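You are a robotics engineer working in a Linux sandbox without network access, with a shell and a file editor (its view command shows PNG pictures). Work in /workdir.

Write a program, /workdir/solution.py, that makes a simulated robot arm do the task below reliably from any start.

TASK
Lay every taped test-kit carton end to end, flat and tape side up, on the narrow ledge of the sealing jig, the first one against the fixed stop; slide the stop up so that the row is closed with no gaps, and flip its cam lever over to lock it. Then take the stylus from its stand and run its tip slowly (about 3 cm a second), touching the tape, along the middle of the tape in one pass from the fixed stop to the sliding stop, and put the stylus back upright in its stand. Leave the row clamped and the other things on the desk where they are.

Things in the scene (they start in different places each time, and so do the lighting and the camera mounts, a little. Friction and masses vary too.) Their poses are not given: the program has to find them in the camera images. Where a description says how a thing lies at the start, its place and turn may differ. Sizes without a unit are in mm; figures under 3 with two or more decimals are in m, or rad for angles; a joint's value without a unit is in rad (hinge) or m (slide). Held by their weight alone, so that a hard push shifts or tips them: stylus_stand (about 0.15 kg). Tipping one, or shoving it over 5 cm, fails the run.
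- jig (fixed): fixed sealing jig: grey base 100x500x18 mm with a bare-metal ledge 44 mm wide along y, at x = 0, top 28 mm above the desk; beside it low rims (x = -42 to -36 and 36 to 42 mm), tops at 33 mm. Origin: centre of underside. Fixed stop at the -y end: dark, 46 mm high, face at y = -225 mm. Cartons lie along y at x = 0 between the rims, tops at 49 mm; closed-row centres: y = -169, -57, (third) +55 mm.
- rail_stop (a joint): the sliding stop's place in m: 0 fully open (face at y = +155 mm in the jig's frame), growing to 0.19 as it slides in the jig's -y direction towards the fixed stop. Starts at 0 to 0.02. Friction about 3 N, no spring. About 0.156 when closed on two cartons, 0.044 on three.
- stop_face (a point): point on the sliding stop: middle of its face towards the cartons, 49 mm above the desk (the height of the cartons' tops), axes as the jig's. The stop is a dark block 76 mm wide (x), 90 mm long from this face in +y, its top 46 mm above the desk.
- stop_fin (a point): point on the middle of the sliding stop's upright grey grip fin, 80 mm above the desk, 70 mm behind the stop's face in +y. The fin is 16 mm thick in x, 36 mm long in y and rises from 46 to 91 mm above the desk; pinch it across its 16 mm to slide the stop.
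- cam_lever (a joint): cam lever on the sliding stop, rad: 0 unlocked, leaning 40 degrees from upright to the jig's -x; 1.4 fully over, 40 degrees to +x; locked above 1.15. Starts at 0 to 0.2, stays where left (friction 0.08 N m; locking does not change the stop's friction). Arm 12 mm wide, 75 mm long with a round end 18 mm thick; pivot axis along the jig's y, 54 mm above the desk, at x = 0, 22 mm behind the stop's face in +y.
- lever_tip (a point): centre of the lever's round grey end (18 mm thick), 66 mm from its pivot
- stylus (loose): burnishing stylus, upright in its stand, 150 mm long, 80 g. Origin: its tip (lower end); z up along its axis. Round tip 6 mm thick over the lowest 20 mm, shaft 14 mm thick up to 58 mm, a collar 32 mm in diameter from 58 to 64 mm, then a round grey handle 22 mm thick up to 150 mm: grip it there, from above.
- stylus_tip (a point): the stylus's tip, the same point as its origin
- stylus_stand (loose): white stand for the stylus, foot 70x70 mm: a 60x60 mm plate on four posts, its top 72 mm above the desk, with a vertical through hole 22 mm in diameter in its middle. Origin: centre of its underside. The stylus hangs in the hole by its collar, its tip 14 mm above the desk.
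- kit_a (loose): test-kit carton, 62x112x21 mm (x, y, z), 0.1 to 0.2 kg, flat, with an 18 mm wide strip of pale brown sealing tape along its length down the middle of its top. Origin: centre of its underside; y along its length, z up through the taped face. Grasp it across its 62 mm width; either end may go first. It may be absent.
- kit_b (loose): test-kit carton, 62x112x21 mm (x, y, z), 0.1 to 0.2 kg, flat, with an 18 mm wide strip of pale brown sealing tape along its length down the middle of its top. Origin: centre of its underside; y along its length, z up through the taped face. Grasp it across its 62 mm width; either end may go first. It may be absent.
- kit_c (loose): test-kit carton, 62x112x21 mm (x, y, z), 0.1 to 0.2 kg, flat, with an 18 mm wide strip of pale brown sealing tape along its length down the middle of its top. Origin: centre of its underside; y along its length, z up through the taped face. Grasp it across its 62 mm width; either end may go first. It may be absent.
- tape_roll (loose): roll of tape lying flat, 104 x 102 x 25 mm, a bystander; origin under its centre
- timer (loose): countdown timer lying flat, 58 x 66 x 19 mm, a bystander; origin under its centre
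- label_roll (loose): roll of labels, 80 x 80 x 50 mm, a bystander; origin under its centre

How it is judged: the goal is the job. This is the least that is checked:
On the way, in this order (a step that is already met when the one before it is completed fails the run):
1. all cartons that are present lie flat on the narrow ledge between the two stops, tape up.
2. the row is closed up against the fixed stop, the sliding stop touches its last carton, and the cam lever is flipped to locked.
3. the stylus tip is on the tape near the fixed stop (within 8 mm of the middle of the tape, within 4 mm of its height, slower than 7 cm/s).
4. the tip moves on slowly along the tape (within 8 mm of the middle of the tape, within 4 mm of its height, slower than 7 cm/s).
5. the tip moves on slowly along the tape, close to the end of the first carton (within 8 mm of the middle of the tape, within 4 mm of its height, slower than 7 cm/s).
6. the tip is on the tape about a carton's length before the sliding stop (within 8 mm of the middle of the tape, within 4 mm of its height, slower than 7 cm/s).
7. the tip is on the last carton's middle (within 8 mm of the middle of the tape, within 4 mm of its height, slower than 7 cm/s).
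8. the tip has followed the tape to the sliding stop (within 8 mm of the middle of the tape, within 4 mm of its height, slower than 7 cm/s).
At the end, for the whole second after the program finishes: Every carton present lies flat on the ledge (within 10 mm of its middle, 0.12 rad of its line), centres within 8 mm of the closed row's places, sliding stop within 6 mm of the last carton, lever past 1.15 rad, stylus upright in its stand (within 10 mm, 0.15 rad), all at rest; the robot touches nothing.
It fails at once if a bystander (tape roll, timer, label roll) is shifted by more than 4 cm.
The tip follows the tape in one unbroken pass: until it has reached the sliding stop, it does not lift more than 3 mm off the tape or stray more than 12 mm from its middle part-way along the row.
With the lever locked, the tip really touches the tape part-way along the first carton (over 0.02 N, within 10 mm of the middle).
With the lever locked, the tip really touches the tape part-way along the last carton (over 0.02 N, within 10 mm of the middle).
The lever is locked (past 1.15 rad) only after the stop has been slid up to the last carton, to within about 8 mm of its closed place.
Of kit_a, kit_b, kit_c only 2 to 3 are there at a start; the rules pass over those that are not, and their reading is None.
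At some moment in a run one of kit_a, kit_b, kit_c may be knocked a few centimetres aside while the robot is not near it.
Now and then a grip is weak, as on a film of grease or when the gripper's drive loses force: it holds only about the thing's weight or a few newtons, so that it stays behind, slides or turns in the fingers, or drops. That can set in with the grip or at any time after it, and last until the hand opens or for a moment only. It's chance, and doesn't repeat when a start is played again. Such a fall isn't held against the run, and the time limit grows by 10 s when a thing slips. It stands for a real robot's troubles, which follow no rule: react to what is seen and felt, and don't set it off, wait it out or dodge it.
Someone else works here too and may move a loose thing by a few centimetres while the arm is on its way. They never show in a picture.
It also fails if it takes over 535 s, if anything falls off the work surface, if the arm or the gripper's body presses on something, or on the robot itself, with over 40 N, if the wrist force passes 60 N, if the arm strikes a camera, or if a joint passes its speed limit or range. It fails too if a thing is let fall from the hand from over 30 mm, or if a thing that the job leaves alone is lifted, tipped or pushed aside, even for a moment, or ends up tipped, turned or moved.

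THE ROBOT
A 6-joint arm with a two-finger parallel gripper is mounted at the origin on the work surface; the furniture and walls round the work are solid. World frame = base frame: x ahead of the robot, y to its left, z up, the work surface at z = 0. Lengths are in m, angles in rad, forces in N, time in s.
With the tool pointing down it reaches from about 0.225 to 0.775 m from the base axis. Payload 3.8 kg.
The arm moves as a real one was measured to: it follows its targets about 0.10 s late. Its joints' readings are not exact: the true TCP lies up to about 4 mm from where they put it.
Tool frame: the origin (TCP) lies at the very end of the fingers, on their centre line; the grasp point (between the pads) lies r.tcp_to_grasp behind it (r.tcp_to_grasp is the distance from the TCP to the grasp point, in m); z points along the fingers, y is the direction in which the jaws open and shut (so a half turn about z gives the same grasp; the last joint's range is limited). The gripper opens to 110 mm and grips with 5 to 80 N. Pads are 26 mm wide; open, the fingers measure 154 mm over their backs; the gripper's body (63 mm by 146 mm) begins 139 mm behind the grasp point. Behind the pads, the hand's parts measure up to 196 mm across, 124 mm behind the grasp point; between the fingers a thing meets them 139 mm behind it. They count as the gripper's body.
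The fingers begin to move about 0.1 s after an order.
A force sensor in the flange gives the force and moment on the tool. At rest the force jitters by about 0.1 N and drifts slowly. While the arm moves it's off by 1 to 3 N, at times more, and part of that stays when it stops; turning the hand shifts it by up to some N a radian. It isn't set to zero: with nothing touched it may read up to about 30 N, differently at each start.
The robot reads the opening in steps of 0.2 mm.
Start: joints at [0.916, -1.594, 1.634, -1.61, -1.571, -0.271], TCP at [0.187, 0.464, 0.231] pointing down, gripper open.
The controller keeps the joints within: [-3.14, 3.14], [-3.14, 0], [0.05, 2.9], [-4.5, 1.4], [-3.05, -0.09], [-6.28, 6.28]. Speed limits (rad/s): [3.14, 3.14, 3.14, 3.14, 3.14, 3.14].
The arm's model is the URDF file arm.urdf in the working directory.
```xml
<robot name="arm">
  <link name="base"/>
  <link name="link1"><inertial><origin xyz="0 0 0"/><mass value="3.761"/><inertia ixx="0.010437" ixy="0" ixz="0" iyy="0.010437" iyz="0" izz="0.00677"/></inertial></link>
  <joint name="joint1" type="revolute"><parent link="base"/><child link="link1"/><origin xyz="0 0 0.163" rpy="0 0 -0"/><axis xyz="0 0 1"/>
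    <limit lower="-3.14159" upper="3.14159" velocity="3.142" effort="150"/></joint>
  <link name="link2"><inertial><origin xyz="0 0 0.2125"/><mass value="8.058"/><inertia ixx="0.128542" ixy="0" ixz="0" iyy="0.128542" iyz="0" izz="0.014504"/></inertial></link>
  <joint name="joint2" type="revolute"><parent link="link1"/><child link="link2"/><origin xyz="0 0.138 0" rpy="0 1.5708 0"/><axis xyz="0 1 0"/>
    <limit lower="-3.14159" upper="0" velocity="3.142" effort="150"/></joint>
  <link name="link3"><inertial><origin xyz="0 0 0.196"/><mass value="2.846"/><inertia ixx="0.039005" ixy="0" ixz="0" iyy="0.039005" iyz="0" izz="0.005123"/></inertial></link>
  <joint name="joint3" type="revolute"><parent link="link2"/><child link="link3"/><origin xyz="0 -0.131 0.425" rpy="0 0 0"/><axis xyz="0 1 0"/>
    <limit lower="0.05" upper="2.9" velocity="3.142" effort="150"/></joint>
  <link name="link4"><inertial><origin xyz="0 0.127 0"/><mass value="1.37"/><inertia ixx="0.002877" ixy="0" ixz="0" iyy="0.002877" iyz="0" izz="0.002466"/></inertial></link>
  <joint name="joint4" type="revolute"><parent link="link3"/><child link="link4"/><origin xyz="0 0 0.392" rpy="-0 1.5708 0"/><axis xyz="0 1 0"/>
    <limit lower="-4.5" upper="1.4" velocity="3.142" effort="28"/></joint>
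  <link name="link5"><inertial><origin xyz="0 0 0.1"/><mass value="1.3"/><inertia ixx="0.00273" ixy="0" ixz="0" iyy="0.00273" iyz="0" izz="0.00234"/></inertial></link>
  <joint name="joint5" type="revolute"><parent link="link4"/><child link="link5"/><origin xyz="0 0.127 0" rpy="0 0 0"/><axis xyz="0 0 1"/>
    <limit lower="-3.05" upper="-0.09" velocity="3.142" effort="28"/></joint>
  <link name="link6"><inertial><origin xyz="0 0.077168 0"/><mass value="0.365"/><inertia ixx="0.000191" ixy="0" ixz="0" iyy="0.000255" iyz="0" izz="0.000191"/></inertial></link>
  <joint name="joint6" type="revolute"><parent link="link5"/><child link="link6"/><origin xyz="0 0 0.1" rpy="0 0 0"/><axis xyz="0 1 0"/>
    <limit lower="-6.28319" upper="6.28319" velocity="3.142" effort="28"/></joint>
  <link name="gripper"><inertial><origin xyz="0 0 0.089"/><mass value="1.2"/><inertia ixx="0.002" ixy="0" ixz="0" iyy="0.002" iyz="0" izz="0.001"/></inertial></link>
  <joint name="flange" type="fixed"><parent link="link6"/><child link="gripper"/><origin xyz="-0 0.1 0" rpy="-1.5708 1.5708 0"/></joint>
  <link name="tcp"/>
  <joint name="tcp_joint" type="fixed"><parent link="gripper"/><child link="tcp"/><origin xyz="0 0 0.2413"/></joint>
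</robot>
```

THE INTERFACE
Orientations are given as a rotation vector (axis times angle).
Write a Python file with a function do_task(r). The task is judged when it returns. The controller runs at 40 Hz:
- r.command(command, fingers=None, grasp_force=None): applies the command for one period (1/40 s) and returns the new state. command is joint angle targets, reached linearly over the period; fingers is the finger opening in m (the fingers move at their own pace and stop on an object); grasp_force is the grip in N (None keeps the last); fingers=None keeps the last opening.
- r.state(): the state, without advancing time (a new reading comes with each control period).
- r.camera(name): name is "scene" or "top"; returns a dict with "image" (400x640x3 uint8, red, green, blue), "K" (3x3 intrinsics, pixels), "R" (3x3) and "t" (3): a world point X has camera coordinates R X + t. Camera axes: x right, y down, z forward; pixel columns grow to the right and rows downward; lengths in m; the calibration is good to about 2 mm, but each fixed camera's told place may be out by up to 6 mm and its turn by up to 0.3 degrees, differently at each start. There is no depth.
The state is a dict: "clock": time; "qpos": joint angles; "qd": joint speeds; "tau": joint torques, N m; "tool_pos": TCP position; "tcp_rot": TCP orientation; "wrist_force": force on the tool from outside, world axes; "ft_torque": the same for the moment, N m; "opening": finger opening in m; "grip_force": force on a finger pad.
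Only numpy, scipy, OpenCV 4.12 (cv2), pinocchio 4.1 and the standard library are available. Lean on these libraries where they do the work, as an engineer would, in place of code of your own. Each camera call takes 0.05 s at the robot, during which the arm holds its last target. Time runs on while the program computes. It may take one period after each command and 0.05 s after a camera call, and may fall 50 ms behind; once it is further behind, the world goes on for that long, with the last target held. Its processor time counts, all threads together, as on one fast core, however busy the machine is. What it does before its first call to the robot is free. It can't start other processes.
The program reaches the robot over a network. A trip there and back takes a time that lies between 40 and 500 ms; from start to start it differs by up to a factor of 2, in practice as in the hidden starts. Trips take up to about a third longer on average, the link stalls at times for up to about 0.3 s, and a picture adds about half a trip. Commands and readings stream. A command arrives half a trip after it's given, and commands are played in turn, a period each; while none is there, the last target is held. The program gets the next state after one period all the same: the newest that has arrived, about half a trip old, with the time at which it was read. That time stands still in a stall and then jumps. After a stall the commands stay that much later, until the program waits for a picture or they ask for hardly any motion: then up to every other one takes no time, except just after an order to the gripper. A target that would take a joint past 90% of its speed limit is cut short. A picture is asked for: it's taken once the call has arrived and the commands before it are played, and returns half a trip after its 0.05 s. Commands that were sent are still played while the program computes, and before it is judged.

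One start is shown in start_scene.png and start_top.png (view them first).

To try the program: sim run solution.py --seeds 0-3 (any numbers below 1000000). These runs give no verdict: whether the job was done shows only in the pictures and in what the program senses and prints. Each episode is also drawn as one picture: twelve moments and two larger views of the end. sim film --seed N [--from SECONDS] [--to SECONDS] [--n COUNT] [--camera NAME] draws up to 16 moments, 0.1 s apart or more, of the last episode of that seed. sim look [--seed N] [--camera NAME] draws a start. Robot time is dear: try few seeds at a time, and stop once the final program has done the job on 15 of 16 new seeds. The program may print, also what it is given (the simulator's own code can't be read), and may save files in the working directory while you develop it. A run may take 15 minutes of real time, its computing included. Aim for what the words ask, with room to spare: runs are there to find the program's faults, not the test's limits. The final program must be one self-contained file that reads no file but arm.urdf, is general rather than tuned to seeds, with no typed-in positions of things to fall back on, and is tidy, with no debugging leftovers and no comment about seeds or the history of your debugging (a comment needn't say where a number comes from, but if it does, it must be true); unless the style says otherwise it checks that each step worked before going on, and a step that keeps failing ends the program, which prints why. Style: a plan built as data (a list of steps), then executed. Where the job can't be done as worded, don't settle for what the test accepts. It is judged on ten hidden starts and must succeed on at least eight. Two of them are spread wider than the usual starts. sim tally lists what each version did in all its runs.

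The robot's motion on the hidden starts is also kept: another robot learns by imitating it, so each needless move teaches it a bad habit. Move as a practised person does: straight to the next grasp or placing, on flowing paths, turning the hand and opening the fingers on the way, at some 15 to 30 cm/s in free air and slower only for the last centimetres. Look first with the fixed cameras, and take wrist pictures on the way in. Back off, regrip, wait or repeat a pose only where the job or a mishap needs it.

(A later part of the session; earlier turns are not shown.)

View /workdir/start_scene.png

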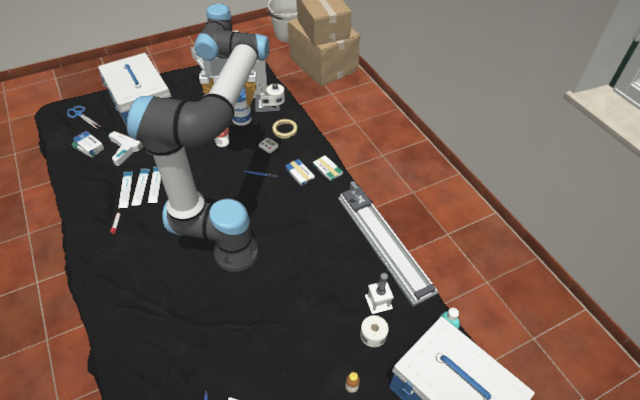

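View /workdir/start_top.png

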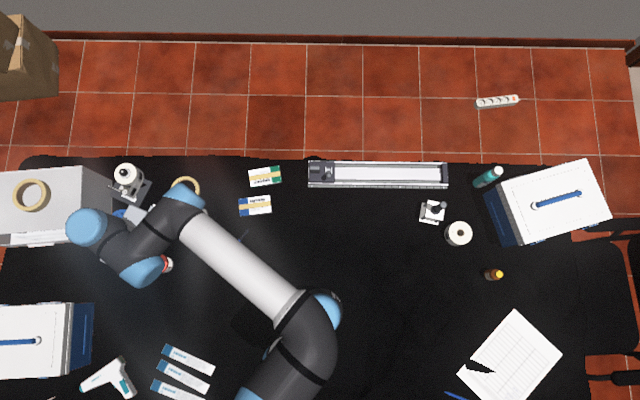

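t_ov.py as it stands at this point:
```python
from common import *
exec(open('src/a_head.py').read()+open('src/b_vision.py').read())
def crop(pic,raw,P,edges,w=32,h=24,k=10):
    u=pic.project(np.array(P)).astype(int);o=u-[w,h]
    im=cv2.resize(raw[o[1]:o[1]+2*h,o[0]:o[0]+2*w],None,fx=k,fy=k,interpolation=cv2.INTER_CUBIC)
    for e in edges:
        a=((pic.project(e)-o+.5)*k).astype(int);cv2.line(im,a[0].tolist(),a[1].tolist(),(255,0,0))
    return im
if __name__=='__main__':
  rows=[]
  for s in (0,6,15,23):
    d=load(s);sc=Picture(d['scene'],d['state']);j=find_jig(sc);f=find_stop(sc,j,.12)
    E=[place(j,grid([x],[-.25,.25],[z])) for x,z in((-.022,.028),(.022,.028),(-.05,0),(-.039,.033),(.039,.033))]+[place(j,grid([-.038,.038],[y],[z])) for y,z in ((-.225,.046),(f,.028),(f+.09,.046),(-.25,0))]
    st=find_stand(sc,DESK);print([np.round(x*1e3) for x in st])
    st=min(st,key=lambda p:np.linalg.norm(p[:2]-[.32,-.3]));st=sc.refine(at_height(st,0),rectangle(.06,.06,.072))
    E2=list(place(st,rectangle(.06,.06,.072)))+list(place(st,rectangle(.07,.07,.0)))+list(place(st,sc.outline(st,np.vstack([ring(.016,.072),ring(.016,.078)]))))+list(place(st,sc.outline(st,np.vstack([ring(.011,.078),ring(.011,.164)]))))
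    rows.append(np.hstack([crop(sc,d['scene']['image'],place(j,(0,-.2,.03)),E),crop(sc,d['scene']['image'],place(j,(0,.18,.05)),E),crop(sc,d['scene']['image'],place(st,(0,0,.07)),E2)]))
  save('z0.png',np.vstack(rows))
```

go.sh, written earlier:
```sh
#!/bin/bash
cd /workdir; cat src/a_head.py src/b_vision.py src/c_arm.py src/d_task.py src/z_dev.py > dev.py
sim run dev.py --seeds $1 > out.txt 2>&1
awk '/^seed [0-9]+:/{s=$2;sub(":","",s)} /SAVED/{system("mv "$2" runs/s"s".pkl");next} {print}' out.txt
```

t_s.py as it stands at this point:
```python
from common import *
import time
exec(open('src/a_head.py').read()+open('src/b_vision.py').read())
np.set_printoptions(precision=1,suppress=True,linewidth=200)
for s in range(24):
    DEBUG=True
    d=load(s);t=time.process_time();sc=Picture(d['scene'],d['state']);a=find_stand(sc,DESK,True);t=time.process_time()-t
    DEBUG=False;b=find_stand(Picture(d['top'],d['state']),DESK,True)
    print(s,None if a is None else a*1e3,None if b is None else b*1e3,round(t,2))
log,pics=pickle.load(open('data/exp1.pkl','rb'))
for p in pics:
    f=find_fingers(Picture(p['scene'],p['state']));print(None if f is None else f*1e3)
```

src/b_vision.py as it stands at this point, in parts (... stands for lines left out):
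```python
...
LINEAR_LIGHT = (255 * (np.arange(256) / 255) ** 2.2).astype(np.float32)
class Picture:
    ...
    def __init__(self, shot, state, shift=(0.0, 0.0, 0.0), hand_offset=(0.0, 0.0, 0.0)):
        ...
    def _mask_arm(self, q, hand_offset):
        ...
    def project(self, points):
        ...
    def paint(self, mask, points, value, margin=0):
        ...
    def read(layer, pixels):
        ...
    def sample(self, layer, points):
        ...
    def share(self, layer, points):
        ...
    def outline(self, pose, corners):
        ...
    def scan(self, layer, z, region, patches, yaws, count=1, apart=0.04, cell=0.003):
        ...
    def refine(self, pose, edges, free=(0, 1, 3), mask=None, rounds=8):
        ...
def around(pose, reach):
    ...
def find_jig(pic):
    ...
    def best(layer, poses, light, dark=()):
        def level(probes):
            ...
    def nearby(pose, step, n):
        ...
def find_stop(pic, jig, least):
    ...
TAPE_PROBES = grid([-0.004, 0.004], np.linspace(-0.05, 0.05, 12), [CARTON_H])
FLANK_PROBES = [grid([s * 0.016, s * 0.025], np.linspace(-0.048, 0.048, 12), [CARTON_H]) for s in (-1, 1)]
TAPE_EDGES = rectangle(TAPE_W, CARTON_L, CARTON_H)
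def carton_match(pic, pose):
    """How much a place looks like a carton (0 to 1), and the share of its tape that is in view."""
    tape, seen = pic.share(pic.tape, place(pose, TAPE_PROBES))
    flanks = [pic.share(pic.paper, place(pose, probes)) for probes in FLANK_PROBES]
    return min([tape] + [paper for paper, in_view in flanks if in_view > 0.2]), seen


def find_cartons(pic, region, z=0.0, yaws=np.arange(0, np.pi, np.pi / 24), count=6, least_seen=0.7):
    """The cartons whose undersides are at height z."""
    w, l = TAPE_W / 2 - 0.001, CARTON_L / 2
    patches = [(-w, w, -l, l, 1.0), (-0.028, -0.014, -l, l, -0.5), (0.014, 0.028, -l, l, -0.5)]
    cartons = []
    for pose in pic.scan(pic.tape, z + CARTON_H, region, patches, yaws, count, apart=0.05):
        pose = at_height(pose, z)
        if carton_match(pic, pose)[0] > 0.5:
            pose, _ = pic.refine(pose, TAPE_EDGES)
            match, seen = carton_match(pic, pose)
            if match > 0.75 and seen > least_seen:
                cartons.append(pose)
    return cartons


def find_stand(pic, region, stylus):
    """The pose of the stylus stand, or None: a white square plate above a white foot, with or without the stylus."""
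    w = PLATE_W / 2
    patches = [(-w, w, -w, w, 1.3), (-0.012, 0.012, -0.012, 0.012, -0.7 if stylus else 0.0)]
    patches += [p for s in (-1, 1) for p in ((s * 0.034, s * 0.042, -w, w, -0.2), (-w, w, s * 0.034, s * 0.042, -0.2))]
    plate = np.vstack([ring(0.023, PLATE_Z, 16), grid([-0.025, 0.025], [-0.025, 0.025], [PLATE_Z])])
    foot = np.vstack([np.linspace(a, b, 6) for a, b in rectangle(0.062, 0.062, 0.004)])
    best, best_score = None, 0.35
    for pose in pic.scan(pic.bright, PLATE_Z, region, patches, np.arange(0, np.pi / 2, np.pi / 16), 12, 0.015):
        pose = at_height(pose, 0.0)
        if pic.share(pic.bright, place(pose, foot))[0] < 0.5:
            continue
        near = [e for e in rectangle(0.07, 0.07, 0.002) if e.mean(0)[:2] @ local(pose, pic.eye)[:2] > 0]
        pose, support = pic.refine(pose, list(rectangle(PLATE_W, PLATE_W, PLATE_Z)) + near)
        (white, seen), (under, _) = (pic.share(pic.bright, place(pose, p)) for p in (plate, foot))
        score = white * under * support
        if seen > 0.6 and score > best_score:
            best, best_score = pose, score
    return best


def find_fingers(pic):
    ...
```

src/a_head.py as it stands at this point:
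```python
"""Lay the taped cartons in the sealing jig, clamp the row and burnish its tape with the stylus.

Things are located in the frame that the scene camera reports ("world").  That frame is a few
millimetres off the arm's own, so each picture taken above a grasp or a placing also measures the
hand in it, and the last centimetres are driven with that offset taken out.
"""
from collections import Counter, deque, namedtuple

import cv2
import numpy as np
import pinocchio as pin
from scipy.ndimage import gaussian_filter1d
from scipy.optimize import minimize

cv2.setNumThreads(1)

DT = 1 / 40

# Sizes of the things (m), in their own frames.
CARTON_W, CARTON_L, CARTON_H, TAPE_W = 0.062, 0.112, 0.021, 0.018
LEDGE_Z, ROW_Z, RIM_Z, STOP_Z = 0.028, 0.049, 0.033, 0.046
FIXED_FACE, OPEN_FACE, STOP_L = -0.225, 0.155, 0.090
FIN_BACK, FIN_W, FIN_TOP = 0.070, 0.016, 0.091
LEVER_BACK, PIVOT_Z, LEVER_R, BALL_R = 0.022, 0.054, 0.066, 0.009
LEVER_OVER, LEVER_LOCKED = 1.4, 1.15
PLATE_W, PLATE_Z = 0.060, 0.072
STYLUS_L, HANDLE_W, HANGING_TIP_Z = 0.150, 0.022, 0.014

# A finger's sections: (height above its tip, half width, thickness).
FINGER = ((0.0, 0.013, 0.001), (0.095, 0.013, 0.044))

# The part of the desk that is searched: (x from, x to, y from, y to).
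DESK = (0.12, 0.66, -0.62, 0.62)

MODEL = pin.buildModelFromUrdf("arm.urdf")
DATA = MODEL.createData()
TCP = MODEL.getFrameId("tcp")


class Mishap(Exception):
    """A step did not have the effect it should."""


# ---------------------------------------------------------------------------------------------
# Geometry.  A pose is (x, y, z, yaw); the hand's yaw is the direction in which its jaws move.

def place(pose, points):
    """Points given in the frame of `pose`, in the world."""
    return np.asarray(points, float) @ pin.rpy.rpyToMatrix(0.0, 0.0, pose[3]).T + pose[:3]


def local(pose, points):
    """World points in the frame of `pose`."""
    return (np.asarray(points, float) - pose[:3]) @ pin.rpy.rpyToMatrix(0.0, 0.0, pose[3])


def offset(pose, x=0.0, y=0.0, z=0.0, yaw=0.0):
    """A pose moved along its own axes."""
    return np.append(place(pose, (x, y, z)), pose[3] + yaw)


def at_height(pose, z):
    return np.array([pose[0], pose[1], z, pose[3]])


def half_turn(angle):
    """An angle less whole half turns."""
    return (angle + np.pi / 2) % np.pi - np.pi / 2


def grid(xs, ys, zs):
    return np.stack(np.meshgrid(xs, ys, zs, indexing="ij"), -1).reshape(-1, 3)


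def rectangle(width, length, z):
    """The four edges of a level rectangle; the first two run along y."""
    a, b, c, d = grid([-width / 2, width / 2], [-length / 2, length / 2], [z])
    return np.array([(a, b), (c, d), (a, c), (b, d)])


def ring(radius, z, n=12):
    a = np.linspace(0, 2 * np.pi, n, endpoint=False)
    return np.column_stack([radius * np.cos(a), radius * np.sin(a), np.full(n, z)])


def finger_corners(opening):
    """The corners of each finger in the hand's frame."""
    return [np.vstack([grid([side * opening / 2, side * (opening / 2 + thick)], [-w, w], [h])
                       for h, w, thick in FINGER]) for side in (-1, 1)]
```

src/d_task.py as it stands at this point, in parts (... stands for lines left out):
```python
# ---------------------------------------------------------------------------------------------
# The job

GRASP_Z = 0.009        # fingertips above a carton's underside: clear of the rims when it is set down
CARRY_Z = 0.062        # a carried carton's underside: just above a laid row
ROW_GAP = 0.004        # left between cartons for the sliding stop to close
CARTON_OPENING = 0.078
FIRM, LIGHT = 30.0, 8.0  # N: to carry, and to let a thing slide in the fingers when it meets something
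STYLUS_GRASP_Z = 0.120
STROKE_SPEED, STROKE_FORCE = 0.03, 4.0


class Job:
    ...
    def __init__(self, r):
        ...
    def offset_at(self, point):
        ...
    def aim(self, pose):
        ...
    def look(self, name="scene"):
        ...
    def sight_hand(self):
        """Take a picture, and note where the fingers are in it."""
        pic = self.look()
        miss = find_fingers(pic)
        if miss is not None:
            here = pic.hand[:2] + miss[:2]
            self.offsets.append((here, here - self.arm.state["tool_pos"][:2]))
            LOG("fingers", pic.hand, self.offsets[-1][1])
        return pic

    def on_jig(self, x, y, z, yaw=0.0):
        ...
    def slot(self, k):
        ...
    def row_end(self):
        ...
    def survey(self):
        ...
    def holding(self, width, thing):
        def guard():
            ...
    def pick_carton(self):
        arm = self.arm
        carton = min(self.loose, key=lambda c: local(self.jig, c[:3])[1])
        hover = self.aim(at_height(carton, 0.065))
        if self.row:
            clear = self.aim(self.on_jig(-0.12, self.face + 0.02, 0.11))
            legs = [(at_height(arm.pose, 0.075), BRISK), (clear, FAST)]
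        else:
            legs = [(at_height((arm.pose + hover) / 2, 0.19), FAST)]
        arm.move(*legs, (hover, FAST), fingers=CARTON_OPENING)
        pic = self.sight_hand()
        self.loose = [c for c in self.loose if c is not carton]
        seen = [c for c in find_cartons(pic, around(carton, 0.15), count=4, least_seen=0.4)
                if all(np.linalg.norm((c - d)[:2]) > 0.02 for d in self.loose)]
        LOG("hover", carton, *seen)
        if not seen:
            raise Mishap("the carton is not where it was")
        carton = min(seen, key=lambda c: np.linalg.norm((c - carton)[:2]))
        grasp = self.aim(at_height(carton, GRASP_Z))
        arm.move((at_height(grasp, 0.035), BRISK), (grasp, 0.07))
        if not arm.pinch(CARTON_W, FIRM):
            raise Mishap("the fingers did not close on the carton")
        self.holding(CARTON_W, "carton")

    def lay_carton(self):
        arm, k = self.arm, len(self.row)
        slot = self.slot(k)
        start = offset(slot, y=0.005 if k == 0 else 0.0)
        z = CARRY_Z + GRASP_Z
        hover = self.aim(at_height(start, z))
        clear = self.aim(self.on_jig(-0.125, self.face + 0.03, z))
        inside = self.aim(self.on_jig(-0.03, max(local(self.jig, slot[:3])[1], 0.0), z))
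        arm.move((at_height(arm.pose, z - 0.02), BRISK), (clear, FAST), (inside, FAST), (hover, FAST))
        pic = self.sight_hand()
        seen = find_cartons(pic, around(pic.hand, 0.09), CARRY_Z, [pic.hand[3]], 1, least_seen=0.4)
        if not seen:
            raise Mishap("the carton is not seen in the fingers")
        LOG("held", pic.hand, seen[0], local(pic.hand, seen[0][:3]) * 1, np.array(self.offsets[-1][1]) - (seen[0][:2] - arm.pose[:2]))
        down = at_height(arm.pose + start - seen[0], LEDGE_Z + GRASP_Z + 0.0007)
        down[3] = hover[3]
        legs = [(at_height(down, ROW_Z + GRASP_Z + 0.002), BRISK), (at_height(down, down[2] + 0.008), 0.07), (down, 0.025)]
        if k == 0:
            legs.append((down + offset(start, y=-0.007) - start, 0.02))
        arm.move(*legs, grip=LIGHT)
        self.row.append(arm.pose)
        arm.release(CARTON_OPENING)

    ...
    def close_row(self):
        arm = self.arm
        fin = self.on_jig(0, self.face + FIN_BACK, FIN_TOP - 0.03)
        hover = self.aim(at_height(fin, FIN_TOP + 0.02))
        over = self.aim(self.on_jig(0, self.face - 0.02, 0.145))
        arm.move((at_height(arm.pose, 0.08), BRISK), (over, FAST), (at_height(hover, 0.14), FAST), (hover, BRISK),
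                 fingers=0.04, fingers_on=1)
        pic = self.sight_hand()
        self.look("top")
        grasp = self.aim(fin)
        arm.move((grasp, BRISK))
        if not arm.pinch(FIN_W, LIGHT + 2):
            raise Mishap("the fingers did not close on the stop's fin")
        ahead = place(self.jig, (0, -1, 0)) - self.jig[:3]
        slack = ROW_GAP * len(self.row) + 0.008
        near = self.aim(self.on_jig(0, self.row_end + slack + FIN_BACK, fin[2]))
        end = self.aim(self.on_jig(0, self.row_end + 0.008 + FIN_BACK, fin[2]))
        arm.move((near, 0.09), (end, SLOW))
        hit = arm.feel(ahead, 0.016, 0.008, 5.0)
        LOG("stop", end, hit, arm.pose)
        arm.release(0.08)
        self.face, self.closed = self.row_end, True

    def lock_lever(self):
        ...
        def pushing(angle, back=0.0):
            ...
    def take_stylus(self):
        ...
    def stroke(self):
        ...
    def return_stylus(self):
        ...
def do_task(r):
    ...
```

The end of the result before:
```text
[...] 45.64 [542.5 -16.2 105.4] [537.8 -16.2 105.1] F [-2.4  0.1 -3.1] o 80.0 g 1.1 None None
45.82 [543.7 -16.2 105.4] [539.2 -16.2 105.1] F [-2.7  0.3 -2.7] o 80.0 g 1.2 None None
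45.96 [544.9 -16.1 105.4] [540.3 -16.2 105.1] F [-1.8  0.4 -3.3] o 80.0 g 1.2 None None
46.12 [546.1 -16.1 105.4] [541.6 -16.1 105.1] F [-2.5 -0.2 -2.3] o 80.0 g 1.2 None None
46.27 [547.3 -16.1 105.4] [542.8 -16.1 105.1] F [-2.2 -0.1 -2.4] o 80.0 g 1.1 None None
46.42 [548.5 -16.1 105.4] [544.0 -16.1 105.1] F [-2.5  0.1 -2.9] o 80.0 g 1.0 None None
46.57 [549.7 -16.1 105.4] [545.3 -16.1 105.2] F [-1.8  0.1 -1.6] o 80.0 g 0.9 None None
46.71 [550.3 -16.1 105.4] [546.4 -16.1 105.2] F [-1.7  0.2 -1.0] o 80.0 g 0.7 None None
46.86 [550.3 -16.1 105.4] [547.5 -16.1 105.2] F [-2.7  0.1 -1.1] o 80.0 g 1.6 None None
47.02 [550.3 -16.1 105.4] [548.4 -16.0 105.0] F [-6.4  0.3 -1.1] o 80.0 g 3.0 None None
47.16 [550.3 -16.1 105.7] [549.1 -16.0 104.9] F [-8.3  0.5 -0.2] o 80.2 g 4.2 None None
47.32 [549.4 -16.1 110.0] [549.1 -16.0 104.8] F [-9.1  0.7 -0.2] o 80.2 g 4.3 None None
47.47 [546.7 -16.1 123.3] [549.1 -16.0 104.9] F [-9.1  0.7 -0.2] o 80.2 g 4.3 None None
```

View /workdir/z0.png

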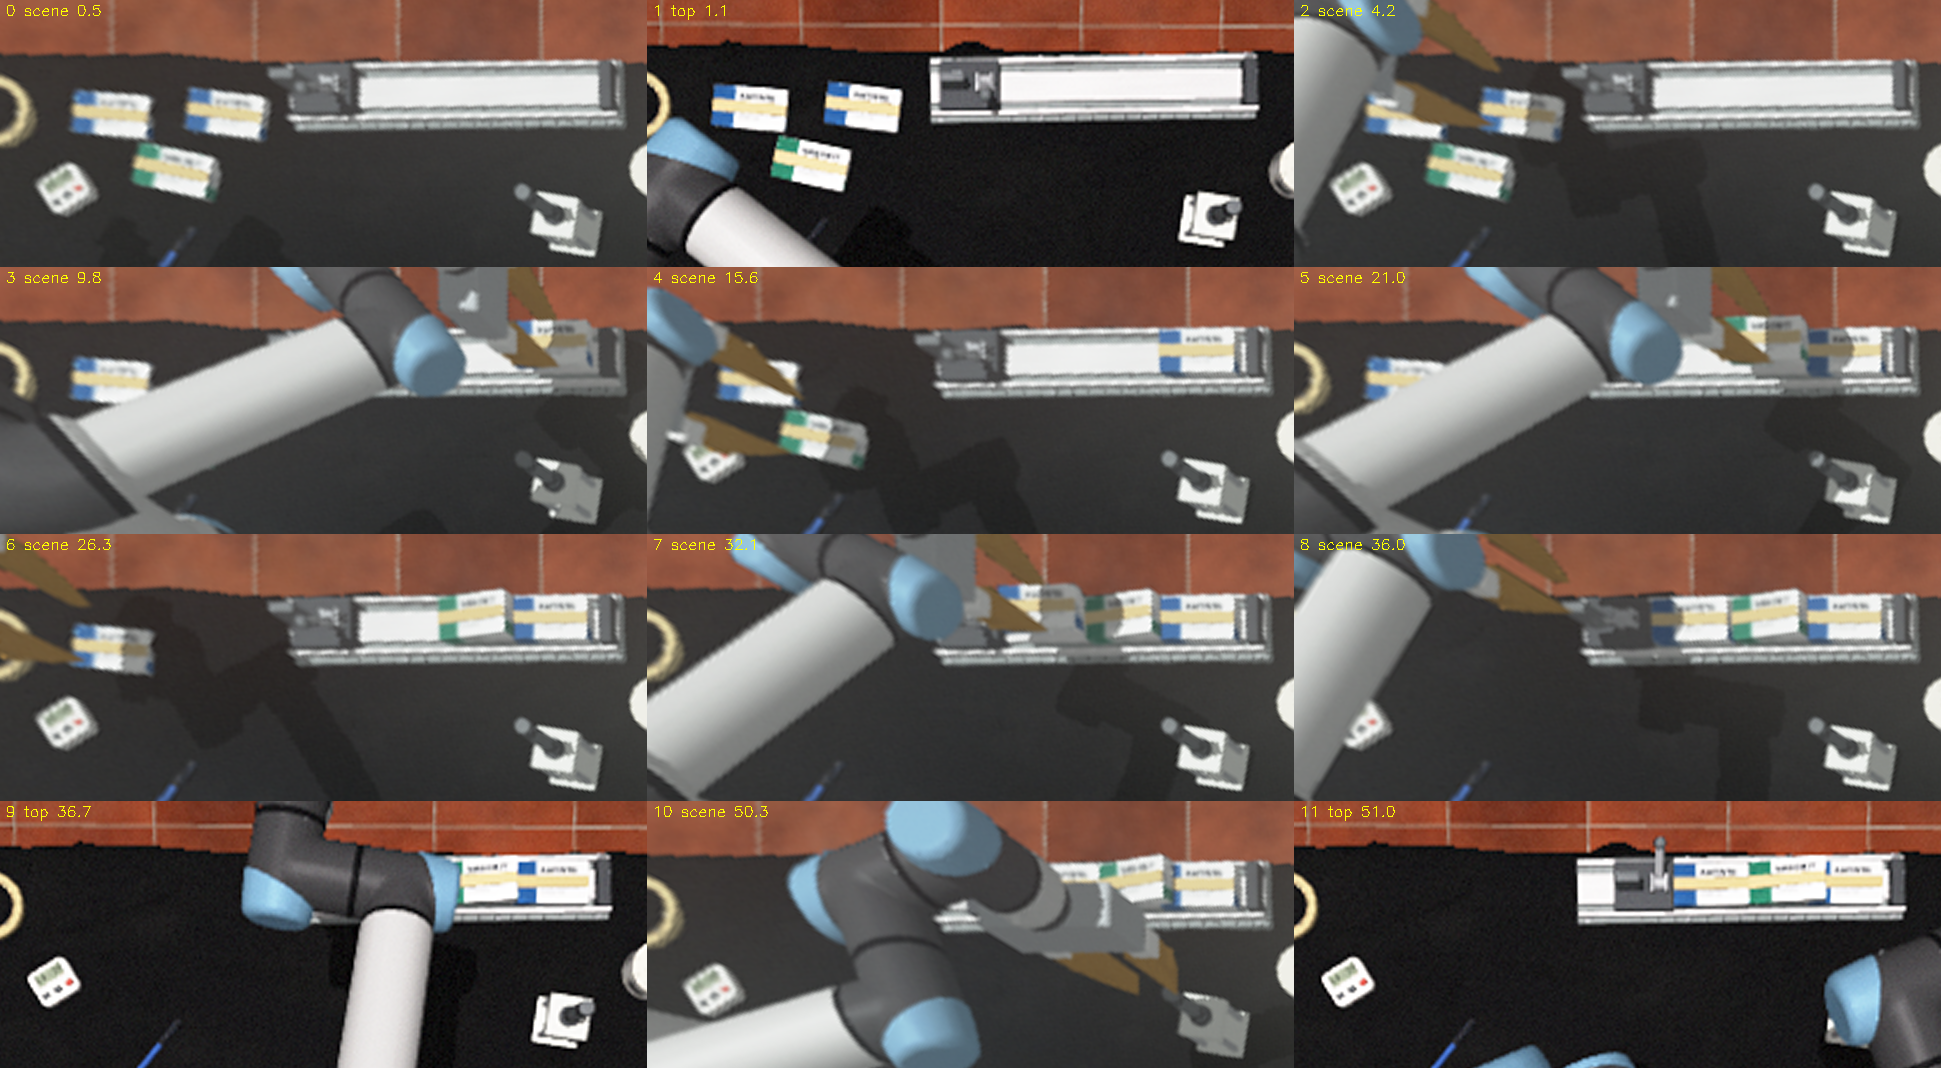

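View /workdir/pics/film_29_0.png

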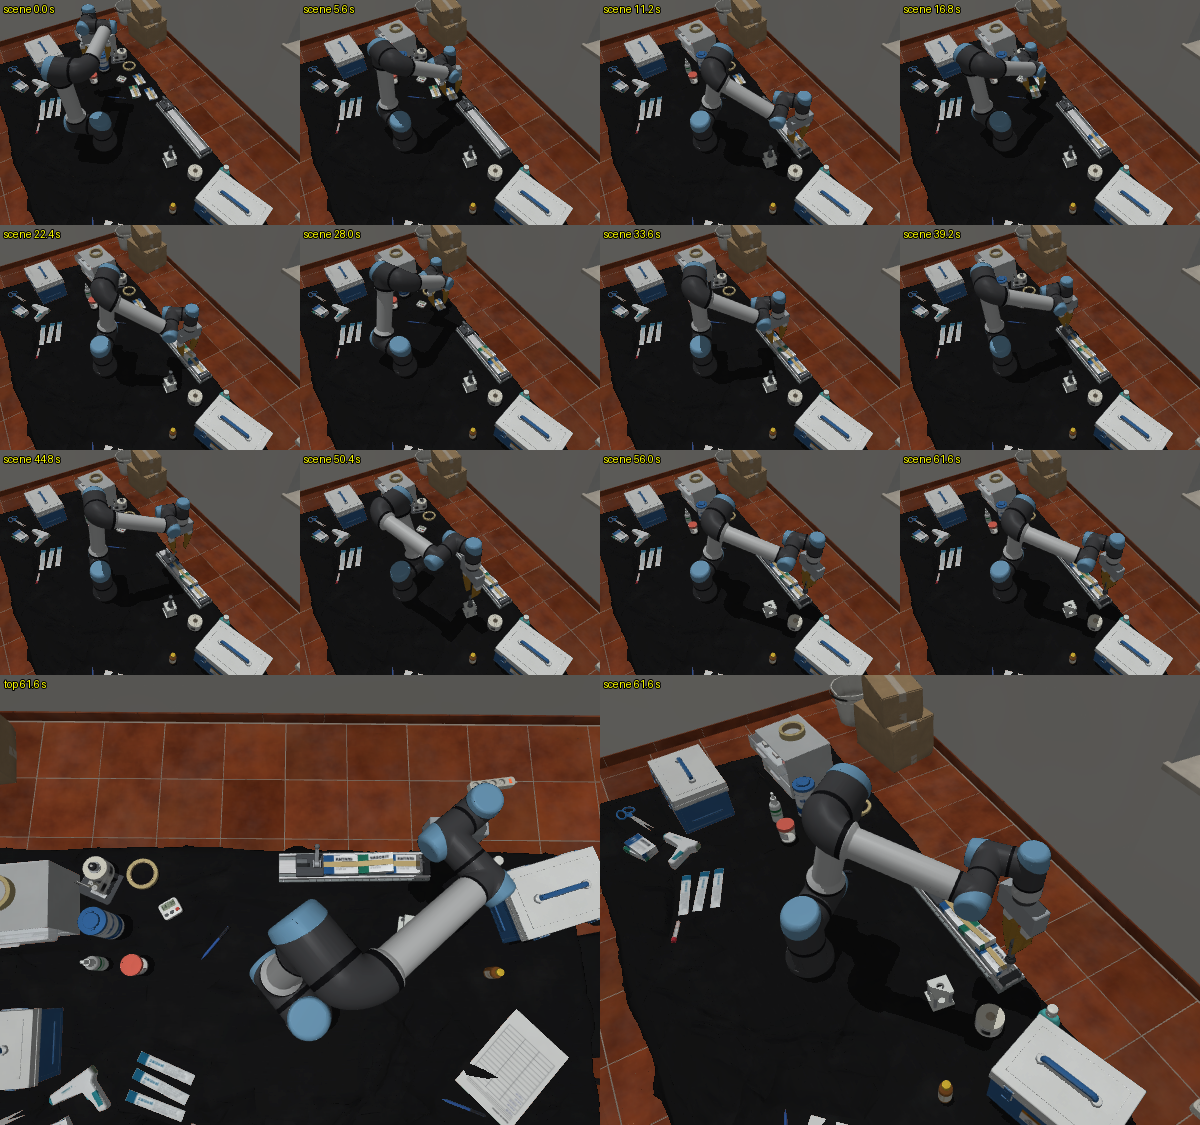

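```bash
cd /workdir; python - <<'E'
s=open('src/b_vision.py').read()
a=s.index('def find_cartons');b=s.index('def find_stand')
s=s[:a]+'''def fit_carton(pic, pose, reach=0.03):
    """Slide a rough pose along the tape to the ends that are in view, then fit the tape's edges."""
    ys = np.arange(-0.066, 0.067, 0.004) + 0.0
    shifts = np.arange(-reach, reach + 0.0001, 0.001)
    probes = place(pose, grid([-0.003, 0.003], ys, [CARTON_H]) + grid([0], shifts, [0])[:, None])
    expected = np.tile(np.where(np.abs(ys) < CARTON_L / 2, 1, -1), 2)
    misfit = ((0.5 - pic.sample(pic.tape, probes)) * expected + 0.5) * pic.sample(pic.clear, probes)
    return pic.refine(offset(pose, y=shifts[np.argmin(misfit.sum(1) + 20 * np.abs(shifts))]), TAPE_EDGES)[0]


def find_cartons(pic, region, z=0.0, count=6, least_seen=0.7):
    """The cartons whose undersides are at height z."""
    w, l = TAPE_W / 2 - 0.001, CARTON_L / 2
    patches = [(-w, w, -l, l, 1.0), (-0.028, -0.014, -l, l, -0.5), (0.014, 0.028, -l, l, -0.5)]
    cartons = []
    for pose in pic.scan(pic.tape, z + CARTON_H, region, patches, np.arange(0, np.pi, np.pi / 24), count, apart=0.05):
        pose = at_height(pose, z)
        if carton_match(pic, pose)[0] > 0.5:
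            pose = fit_carton(pic, pose)
            match, seen = carton_match(pic, pose)
            if match > 0.75 and seen > least_seen and all(distance(pose, other) > 0.04 for other in cartons):
                cartons.append(pose)
    return cartons


'''.replace(" + 0.0\n","\n")+s[b:]
open('src/b_vision.py','w').write(s)
s=open('src/a_head.py').read()
s=s.replace('def half_turn','''def distance(a, b):
    """The level distance between two poses."""
    return np.hypot(a[0] - b[0], a[1] - b[1])


def half_turn''')
open('src/a_head.py','w').write(s)
E
cat > t_h.py <<'E'
from t_ov import *
import sys
np.set_printoptions(precision=1,suppress=True,linewidth=200)
R=pickle.load(open('runs/s0.pkl','rb'));ims=[]
for i in (3,5,7,2,4,8):
    n,c,s,k=R['pics'][i];p=Picture(c,s);f=find_fingers(p);p=Picture(c,s,hand_offset=f)
    E=[e for F in finger_corners(p.opening) for e in place(p.hand,p.outline(p.hand,F))]
    if i in(3,5,7):
        q=fit_carton(p,at_height(p.hand,.062),.012);print(f*1e3,(q-p.hand)*1e3,carton_match(p,q));E+=list(place(q,TAPE_EDGES))
    raw=(c['image']*(.6+.4*p.clear[...,None])).astype('u1')
    ims.append(crop(p,raw,p.hand[:3]+(0,0,.03),E,32,32))
save('z0.png',np.vstack([np.hstack(ims[:3]),np.hstack(ims[3:])]))
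E
python t_h.py
```

View /workdir/z0.png

View /workdir/pics/part_0_0.png

```text
[-4.2 -2.2  0. ] [ 2.5  1.7 -8.8 20.7] (np.float32(0.94490755), np.float32(0.61848956))
[-3.3 -1.6  0. ] [ 2.7  1.2 -8.8 -2.2] (np.float32(0.9794049), np.float32(0.6380208))
[-2.8 -1.3  0. ] [ 2.9 -0.3 -8.9 18.1] (np.float32(0.97982615), np.float32(0.6744792))
```

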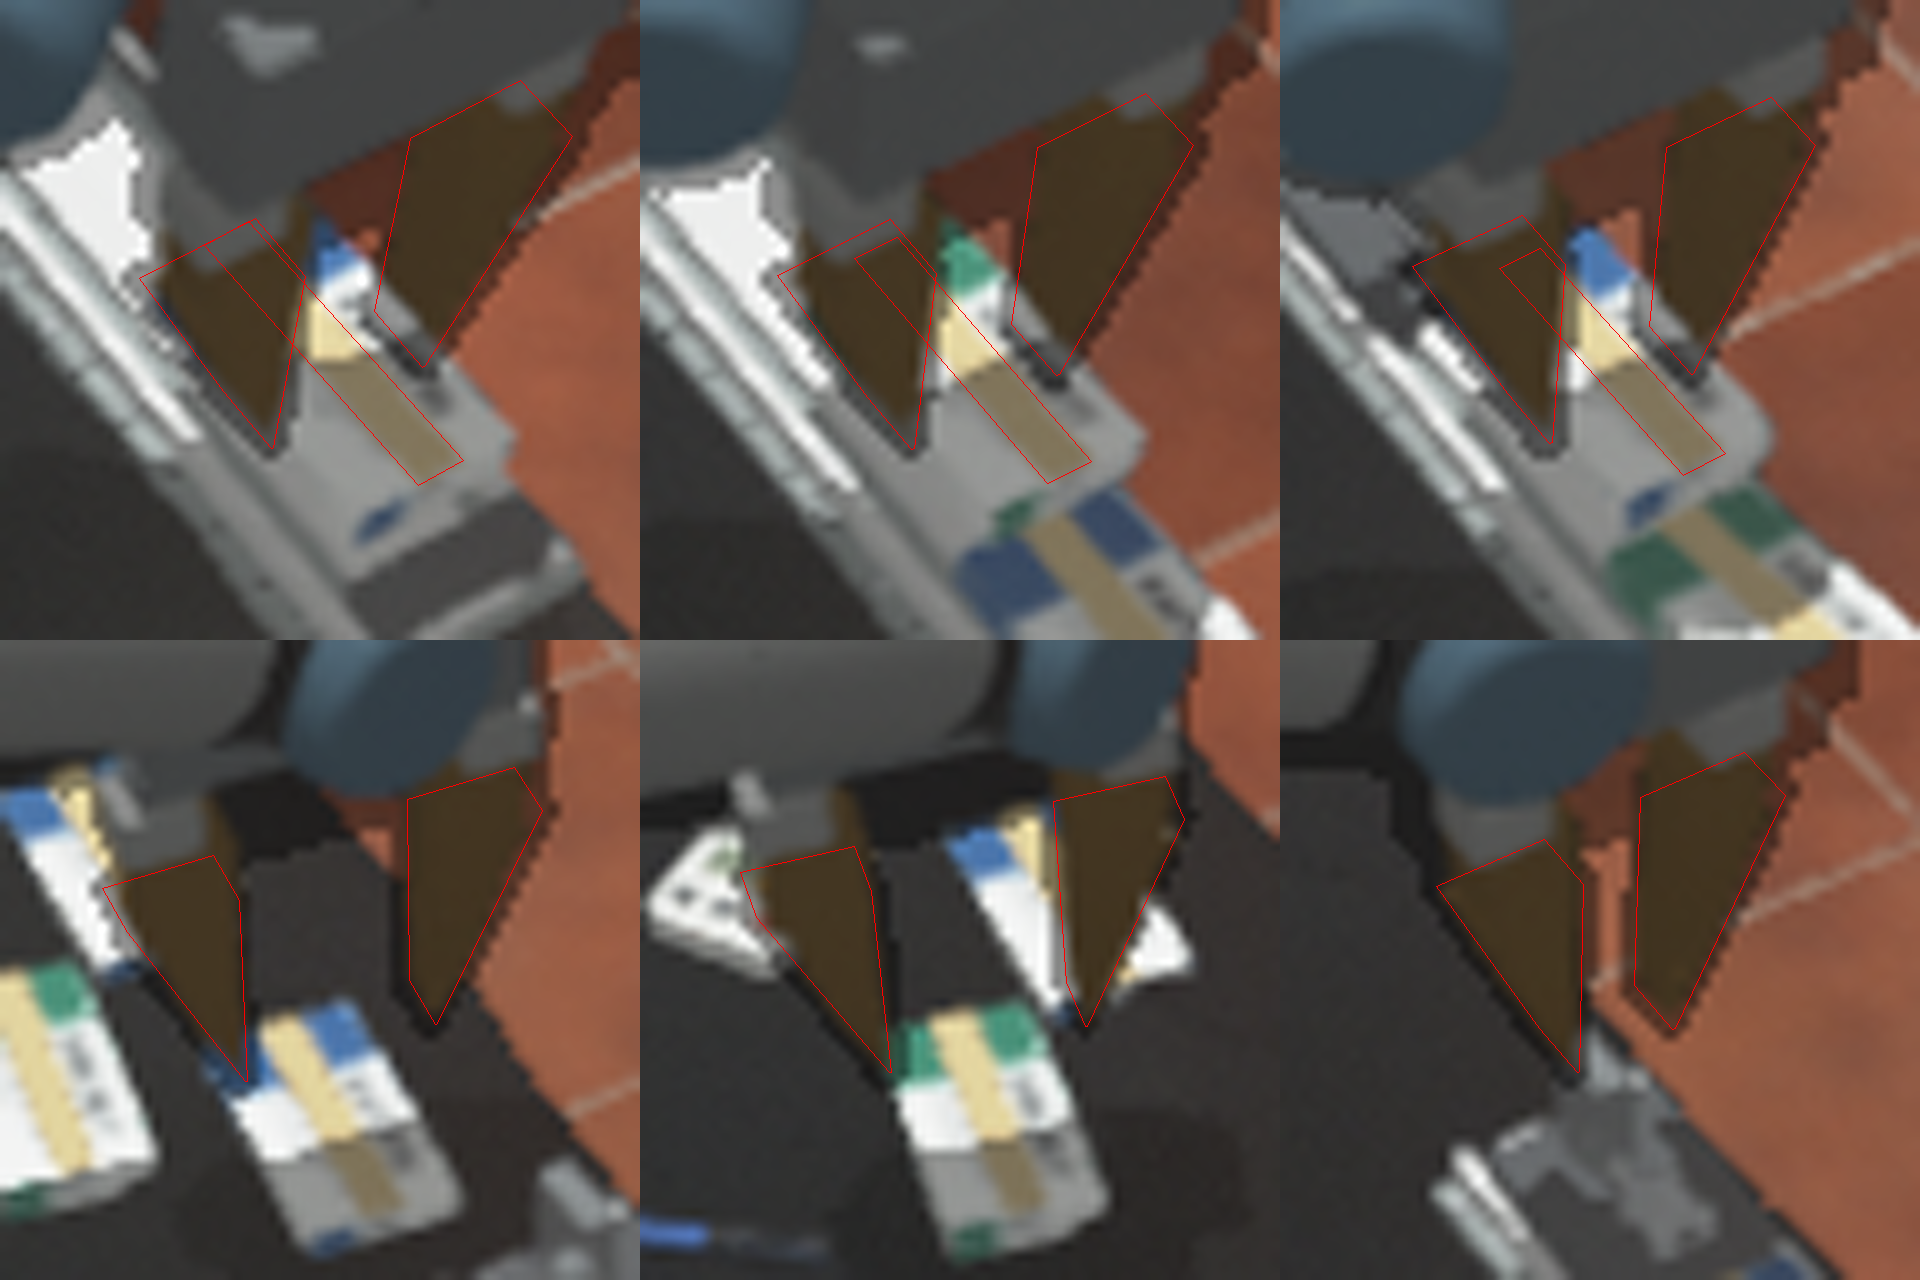

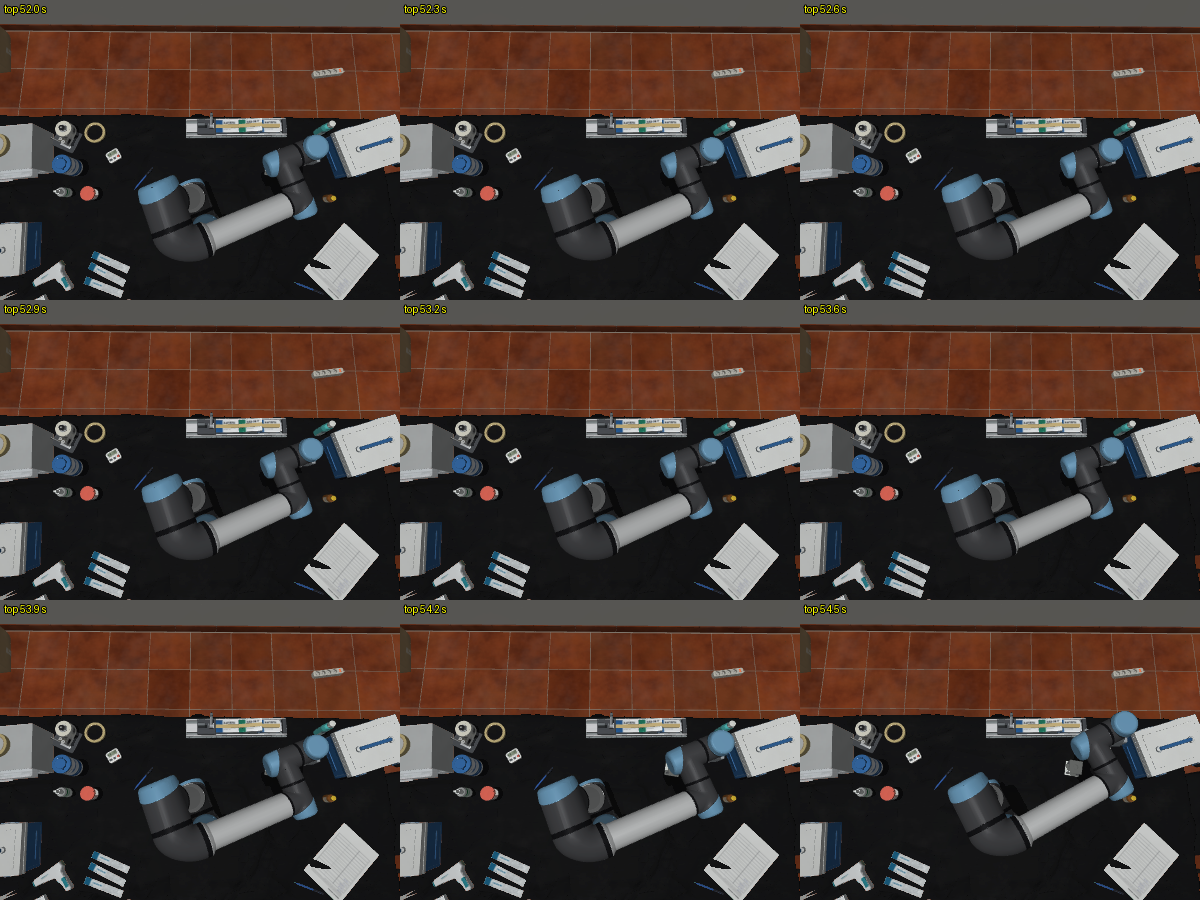

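```bash
cd /workdir; python - <<'E'
s=open('src/d_task.py').read()
a=s.index('        pic = self.sight_hand()\n        seen = find_cartons(pic, around(pic.hand');b=s.index('        down = at_height(arm.pose + start')
s=s[:a]+'''        pic = self.look()
        seen = [fit_carton(pic, at_height(pic.hand, CARRY_Z), 0.012)]
        self.offsets.append((seen[0][:2], seen[0][:2] - arm.pose[:2]))
        LOG("held", pic.hand, seen[0], self.offsets[-1][1], np.array(carton_match(pic, seen[0])), "fingers", find_fingers(pic) + self.offset_at(arm.pose) * 0 + pic.hand[:3] - arm.pose[:3])
'''+s[b:]
s=s.replace("y=0.005 if k == 0 else 0.0","y=0.005").replace("        if k == 0:\n            legs.append","        legs.append").replace("ROW_GAP = 0.004","ROW_GAP = 0.0").replace("y=-0.007","y=-0.0065")
s=s.replace("pic = self.sight_hand()\n        stand = find_stand(pic, around(self.stand, 0.12), stylus=False)","pic = self.look()\n        stand = find_stand(pic, around(self.stand, 0.12), stylus=False)")
s=s.replace("ROW_GAP * len(self.row) + 0.008","0.02")
open('src/d_task.py','w').write(s)
E
./go.sh 0-3
```

```text
seed 0: ran (78.38 s, 0.39 s of it while the program computed)
  peaks (forces smoothed over 0.04 s; joint_speed as a share of its limit): {'wrist_N': 17.97, 'joint_speed': 0.51}; upsets: ['kit_a knocked at 52.8 s']
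  printed:
       0.5 survey [ 473.8 -150.2    0.    14.6] 145.0 [ 269.7 -322.6    0.  1406. ] [ 357.4  288.2    0.  2927.1] [ 444.3  206.8    0.  3007.6] [ 442.8  382.1    0.  3047.7]
       3.6 fingers [ 444.3  206.8   65.  3007.6] [2.2 3.9]
       3.6 hover [ 444.3  206.8    0.  3007.6] [ 444.4  206.6    0.  3009.3]
       9.2 held [  476.1  -314.     70.8 -3127. ] [  473.4  -318.2    62.  -3136.4] [-0.6 -0.1] [934.1 604.2] fingers [-4.5 -2.6 -0.2]
      14.9 fingers [ 357.4  288.2   65.  2927.1] [3.2 6.8]
      14.9 hover [ 357.4  288.2    0.  2927.1] [ 357.6  288.9    0.  2927.7]
      20.3 held [  474.5  -202.1    70.8 -3127. ] [  475.3  -203.2    62.  -3137.1] [ 0.2 -1. ] [970.9 625. ] fingers [-3.4 -1.5 -0.2]
      25.9 fingers [ 442.8  382.1   65.  3047.7] [3.3 4.6]
      25.9 hover [ 442.8  382.1    0.  3047.7] [ 442.4  380.7    0.  3042.6]
      31.6 held [  472.9   -90.1    70.9 -3127. ] [  472.6   -90.4    62.  -3124.2] [-0.  -0.7] [955.6 660.5] fingers [-3.1 -1.4 -0.1]
      35.9 fingers [  470.7    64.7   111.  -3127. ] [2.  2.3]
      41.4 stop [ 469.1   36.5   61.  3156.2] [ 469.5   29.5   61.  3156.2] [ 469.3   24.3   61.  3156.2]
      46.7 lever [ 544.4  -16.9   96.5 3156.2] None [ 548.7  -16.8  105.4 3156.2]
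      49.4 fingers [  269.7  -322.6   185.  -1556.3] [-1.5  1.4]
      50.0 stand [ 269.7 -322.6    0.  1406. ] [ 270.2 -322.     0.  1423.3]
      57.2 touch [ 477.5 -368.   155.  4727. ] [ 477.6 -368.   154.5 4727. ] [ 477.5 -368.   153.5 4727. ]
      71.2 stand [ 270.2 -322.     0.  1423.3] [ 269.8 -322.5    0.  1404.2]
seed 1: ran (21.13 s, 0.35 s of it while the program computed)
  peaks (forces smoothed over 0.04 s; joint_speed as a share of its limit): {'wrist_N': 5.38, 'joint_speed': 0.53}
  printed:
       0.6 survey [ 480.3 -145.9    0.    69.4] 143.0 [ 307.3 -352.5    0.   -53.2] [373.5 270.6   0.  866.7] [ 435.7  422.     0.  1768.3]
       3.5 fingers [  373.5   270.6    65.  -2274.9] [5.8 6.1]
       3.5 hover [373.5 270.6   0.  866.7] [374.  270.6   0.  859.9]
       9.5 held [  491.6  -309.4    70.8 -3072.2] [  488.7  -313.9    62.  -3052.7] [2.8 1.7] [967.  553.4] fingers [ 2.9 -0.5 -0.2]
      15.8 fingers [ 435.7  422.    65.  1768.3] [6.3 4.6]
      15.8 hover [ 435.7  422.     0.  1768.3] [ 431.7  421.3    0.  1782.1]
    Traceback (most recent call last):
      File "/workdir/dev.py", line 744, in do_task
        try: _do(_Proxy(r))
             ~~~^^^^^^^^^^^
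      File "/workdir/dev.py", line 723, in do_task
        job.lay_carton()
        ~~~~~~~~~~~~~~^^
      File "/workdir/dev.py", line 605, in lay_carton
        arm.move((at_height(arm.pose, z - 0.02), BRISK), (clear, FAST), (inside, FAST), (hover, FAST))
        ~~~~~~~~^^^^^^^^^^^^^^^^^^^^^^^^^^^^^^^^^^^^^^^^^^^^^^^^^^^^^^^^^^^^^^^^^^^^^^^^^^^^^^^^^^^^^^
      File "/workdir/dev.py", line 454, in move
        self.send(pose, fingers if fingers_on == 0 or t >= times[fingers_on] else None, grip)
        ~~~~~~~~~^^^^^^^^^^^^^^^^^^^^^^^^^^^^^^^^^^^^^^^^^^^^^^^^^^^^^^^^^^^^^^^^^^^^^^^^^^^^
      File "/workdir/dev.py", line 427, in send
        self.guard()
        ~~~~~~~~~~^^
      File "/workdir/dev.py", line 568, in guard
        raise Mishap(f"the {thing} slipped from the fingers")
    program.Mishap: the carton slipped from the fingers
    
seed 2: ran (80.62 s, 0.47 s of it while the program computed)
  peaks (forces smoothed over 0.04 s; joint_speed as a share of its limit): {'wrist_N': 15.42, 'joint_speed': 0.28}; upsets: ['kit_a was moved 19 mm at 3.3 s', 'kit_c knocked at 58.7 s']
  printed:
       0.6 survey [ 471.  -179.1    0.   -66.4] 136.0 [ 326.7 -396.8    0.  1303.2] [ 426.2  176.1    0.  1376.5] [ 323.1  399.7    0.  2965.1] [438.3 332.7   0.  -41.1]
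       3.8 fingers [ 426.2  176.1   65.  1376.5] [0.5 9.5]
       3.8 hover [ 426.2  176.1    0.  1376.5] [ 426.2  175.8    0.  1372.6]
       9.8 held [ 460.  -342.7   70.8  -66.4] [ 457.7 -345.5   62.   -59.3] [-1.9  6.8] [996.9 630.1] fingers [-1.9  6.3 -0.2]
      15.9 fingers [438.3 332.7  65.  -41.1] [ 1.2 10.3]
      15.9 hover [438.3 332.7   0.  -41.1] [455.1 324.4   0.  -45.2]
      21.7 held [ 467.4 -230.9   70.8  -66.4] [ 468.8 -231.4   62.   -66.2] [-0.5  6.5] [996.9 695.3] fingers [-3.1  5.8 -0.2]
      27.7 fingers [ 323.1  399.7   65.  -176.5] [0.4 8.7]
      27.7 hover [ 323.1  399.7    0.  2965.1] [ 323.1  399.6    0.  2965.2]
      33.4 held [ 474.8 -119.2   70.8  -66.4] [ 475.1 -120.8   62.   -74. ] [-0.4  5.3] [998.7 720.1] fingers [-2.5  6.5 -0.2]
      37.6 fingers [484.6  26.2 111.  -66.4] [0.1 7.7]
      43.5 stop [483.4   1.7  61.  -66.4] [482.7  -7.6  61.  -66.4] [482.4 -13.   61.  -66.4]
      48.9 lever [553.3 -58.   96.5 -66.4] None [557.5 -58.2 105.4 -66.4]
      51.5 fingers [  326.7  -396.8   185.  -1637.2] [-2.4  5.8]
      52.2 stand [ 326.7 -396.8    0.  1303.2] [ 326.7 -396.7    0.  1306.2]
      59.2 touch [  458.3  -403.4   155.  -1637.2] [  458.4  -403.4   154.4 -1637.2] [  458.3  -403.4   153.2 -1637.2]
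      73.3 stand [ 326.7 -396.7    0.  1306.2] [ 326.7 -396.6    0.  1309.5]
seed 3: ran (9.74 s, 0.35 s of it while the program computed)
  peaks (forces smoothed over 0.04 s; joint_speed as a share of its limit): {'wrist_N': 3.05, 'joint_speed': 0.48}; upsets: ['kit_a was moved 25 mm at 3.0 s']
  printed:
       0.7 survey [ 469.4 -194.4    0.    16.5] 141.0 [ 341.2 -290.2    0.  1365.2] [ 375.3  272.9    0.  2496.4] [ 436.   168.6    0.  2394. ] [ 433.   382.7    0.  1486.9]
       4.0 fingers [ 436.   168.6   65.  2394. ] [-0.7 -5.2]
       4.0 hover [ 436.   168.6    0.  2394. ] [ 435.5  168.5    0.  2404.3] [ 362.5  294.2    0.  2495.7]
    Traceback (most recent call last):
      File "/workdir/dev.py", line 744, in do_task
        try: _do(_Proxy(r))
             ~~~^^^^^^^^^^^
      File "/workdir/dev.py", line 723, in do_task
        job.lay_carton()
        ~~~~~~~~~~~~~~^^
      File "/workdir/dev.py", line 605, in lay_carton
        arm.move((at_height(arm.pose, z - 0.02), BRISK), (clear, FAST), (inside, FAST), (hover, FAST))
        ~~~~~~~~^^^^^^^^^^^^^^^^^^^^^^^^^^^^^^^^^^^^^^^^^^^^^^^^^^^^^^^^^^^^^^^^^^^^^^^^^^^^^^^^^^^^^^
      File "/workdir/dev.py", line 454, in move
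        self.send(pose, fingers if fingers_on == 0 or t >= times[fingers_on] else None, grip)
        ~~~~~~~~~^^^^^^^^^^^^^^^^^^^^^^^^^^^^^^^^^^^^^^^^^^^^^^^^^^^^^^^^^^^^^^^^^^^^^^^^^^^^
      File "/workdir/dev.py", line 427, in send
        self.guard()
        ~~~~~~~~~~^^
      File "/workdir/dev.py", line 568, in guard
        raise Mishap(f"the {thing} slipped from the fingers")
    program.Mishap: the carton slipped from the fingers
    
seed 0 drawn, picture: /workdir/pics/film_33_0.png
seed 1 drawn, picture: /workdir/pics/film_33_1.png
seed 2 drawn, picture: /workdir/pics/film_33_2.png
seed 3 drawn, picture: /workdir/pics/film_33_3.png
4 run
```

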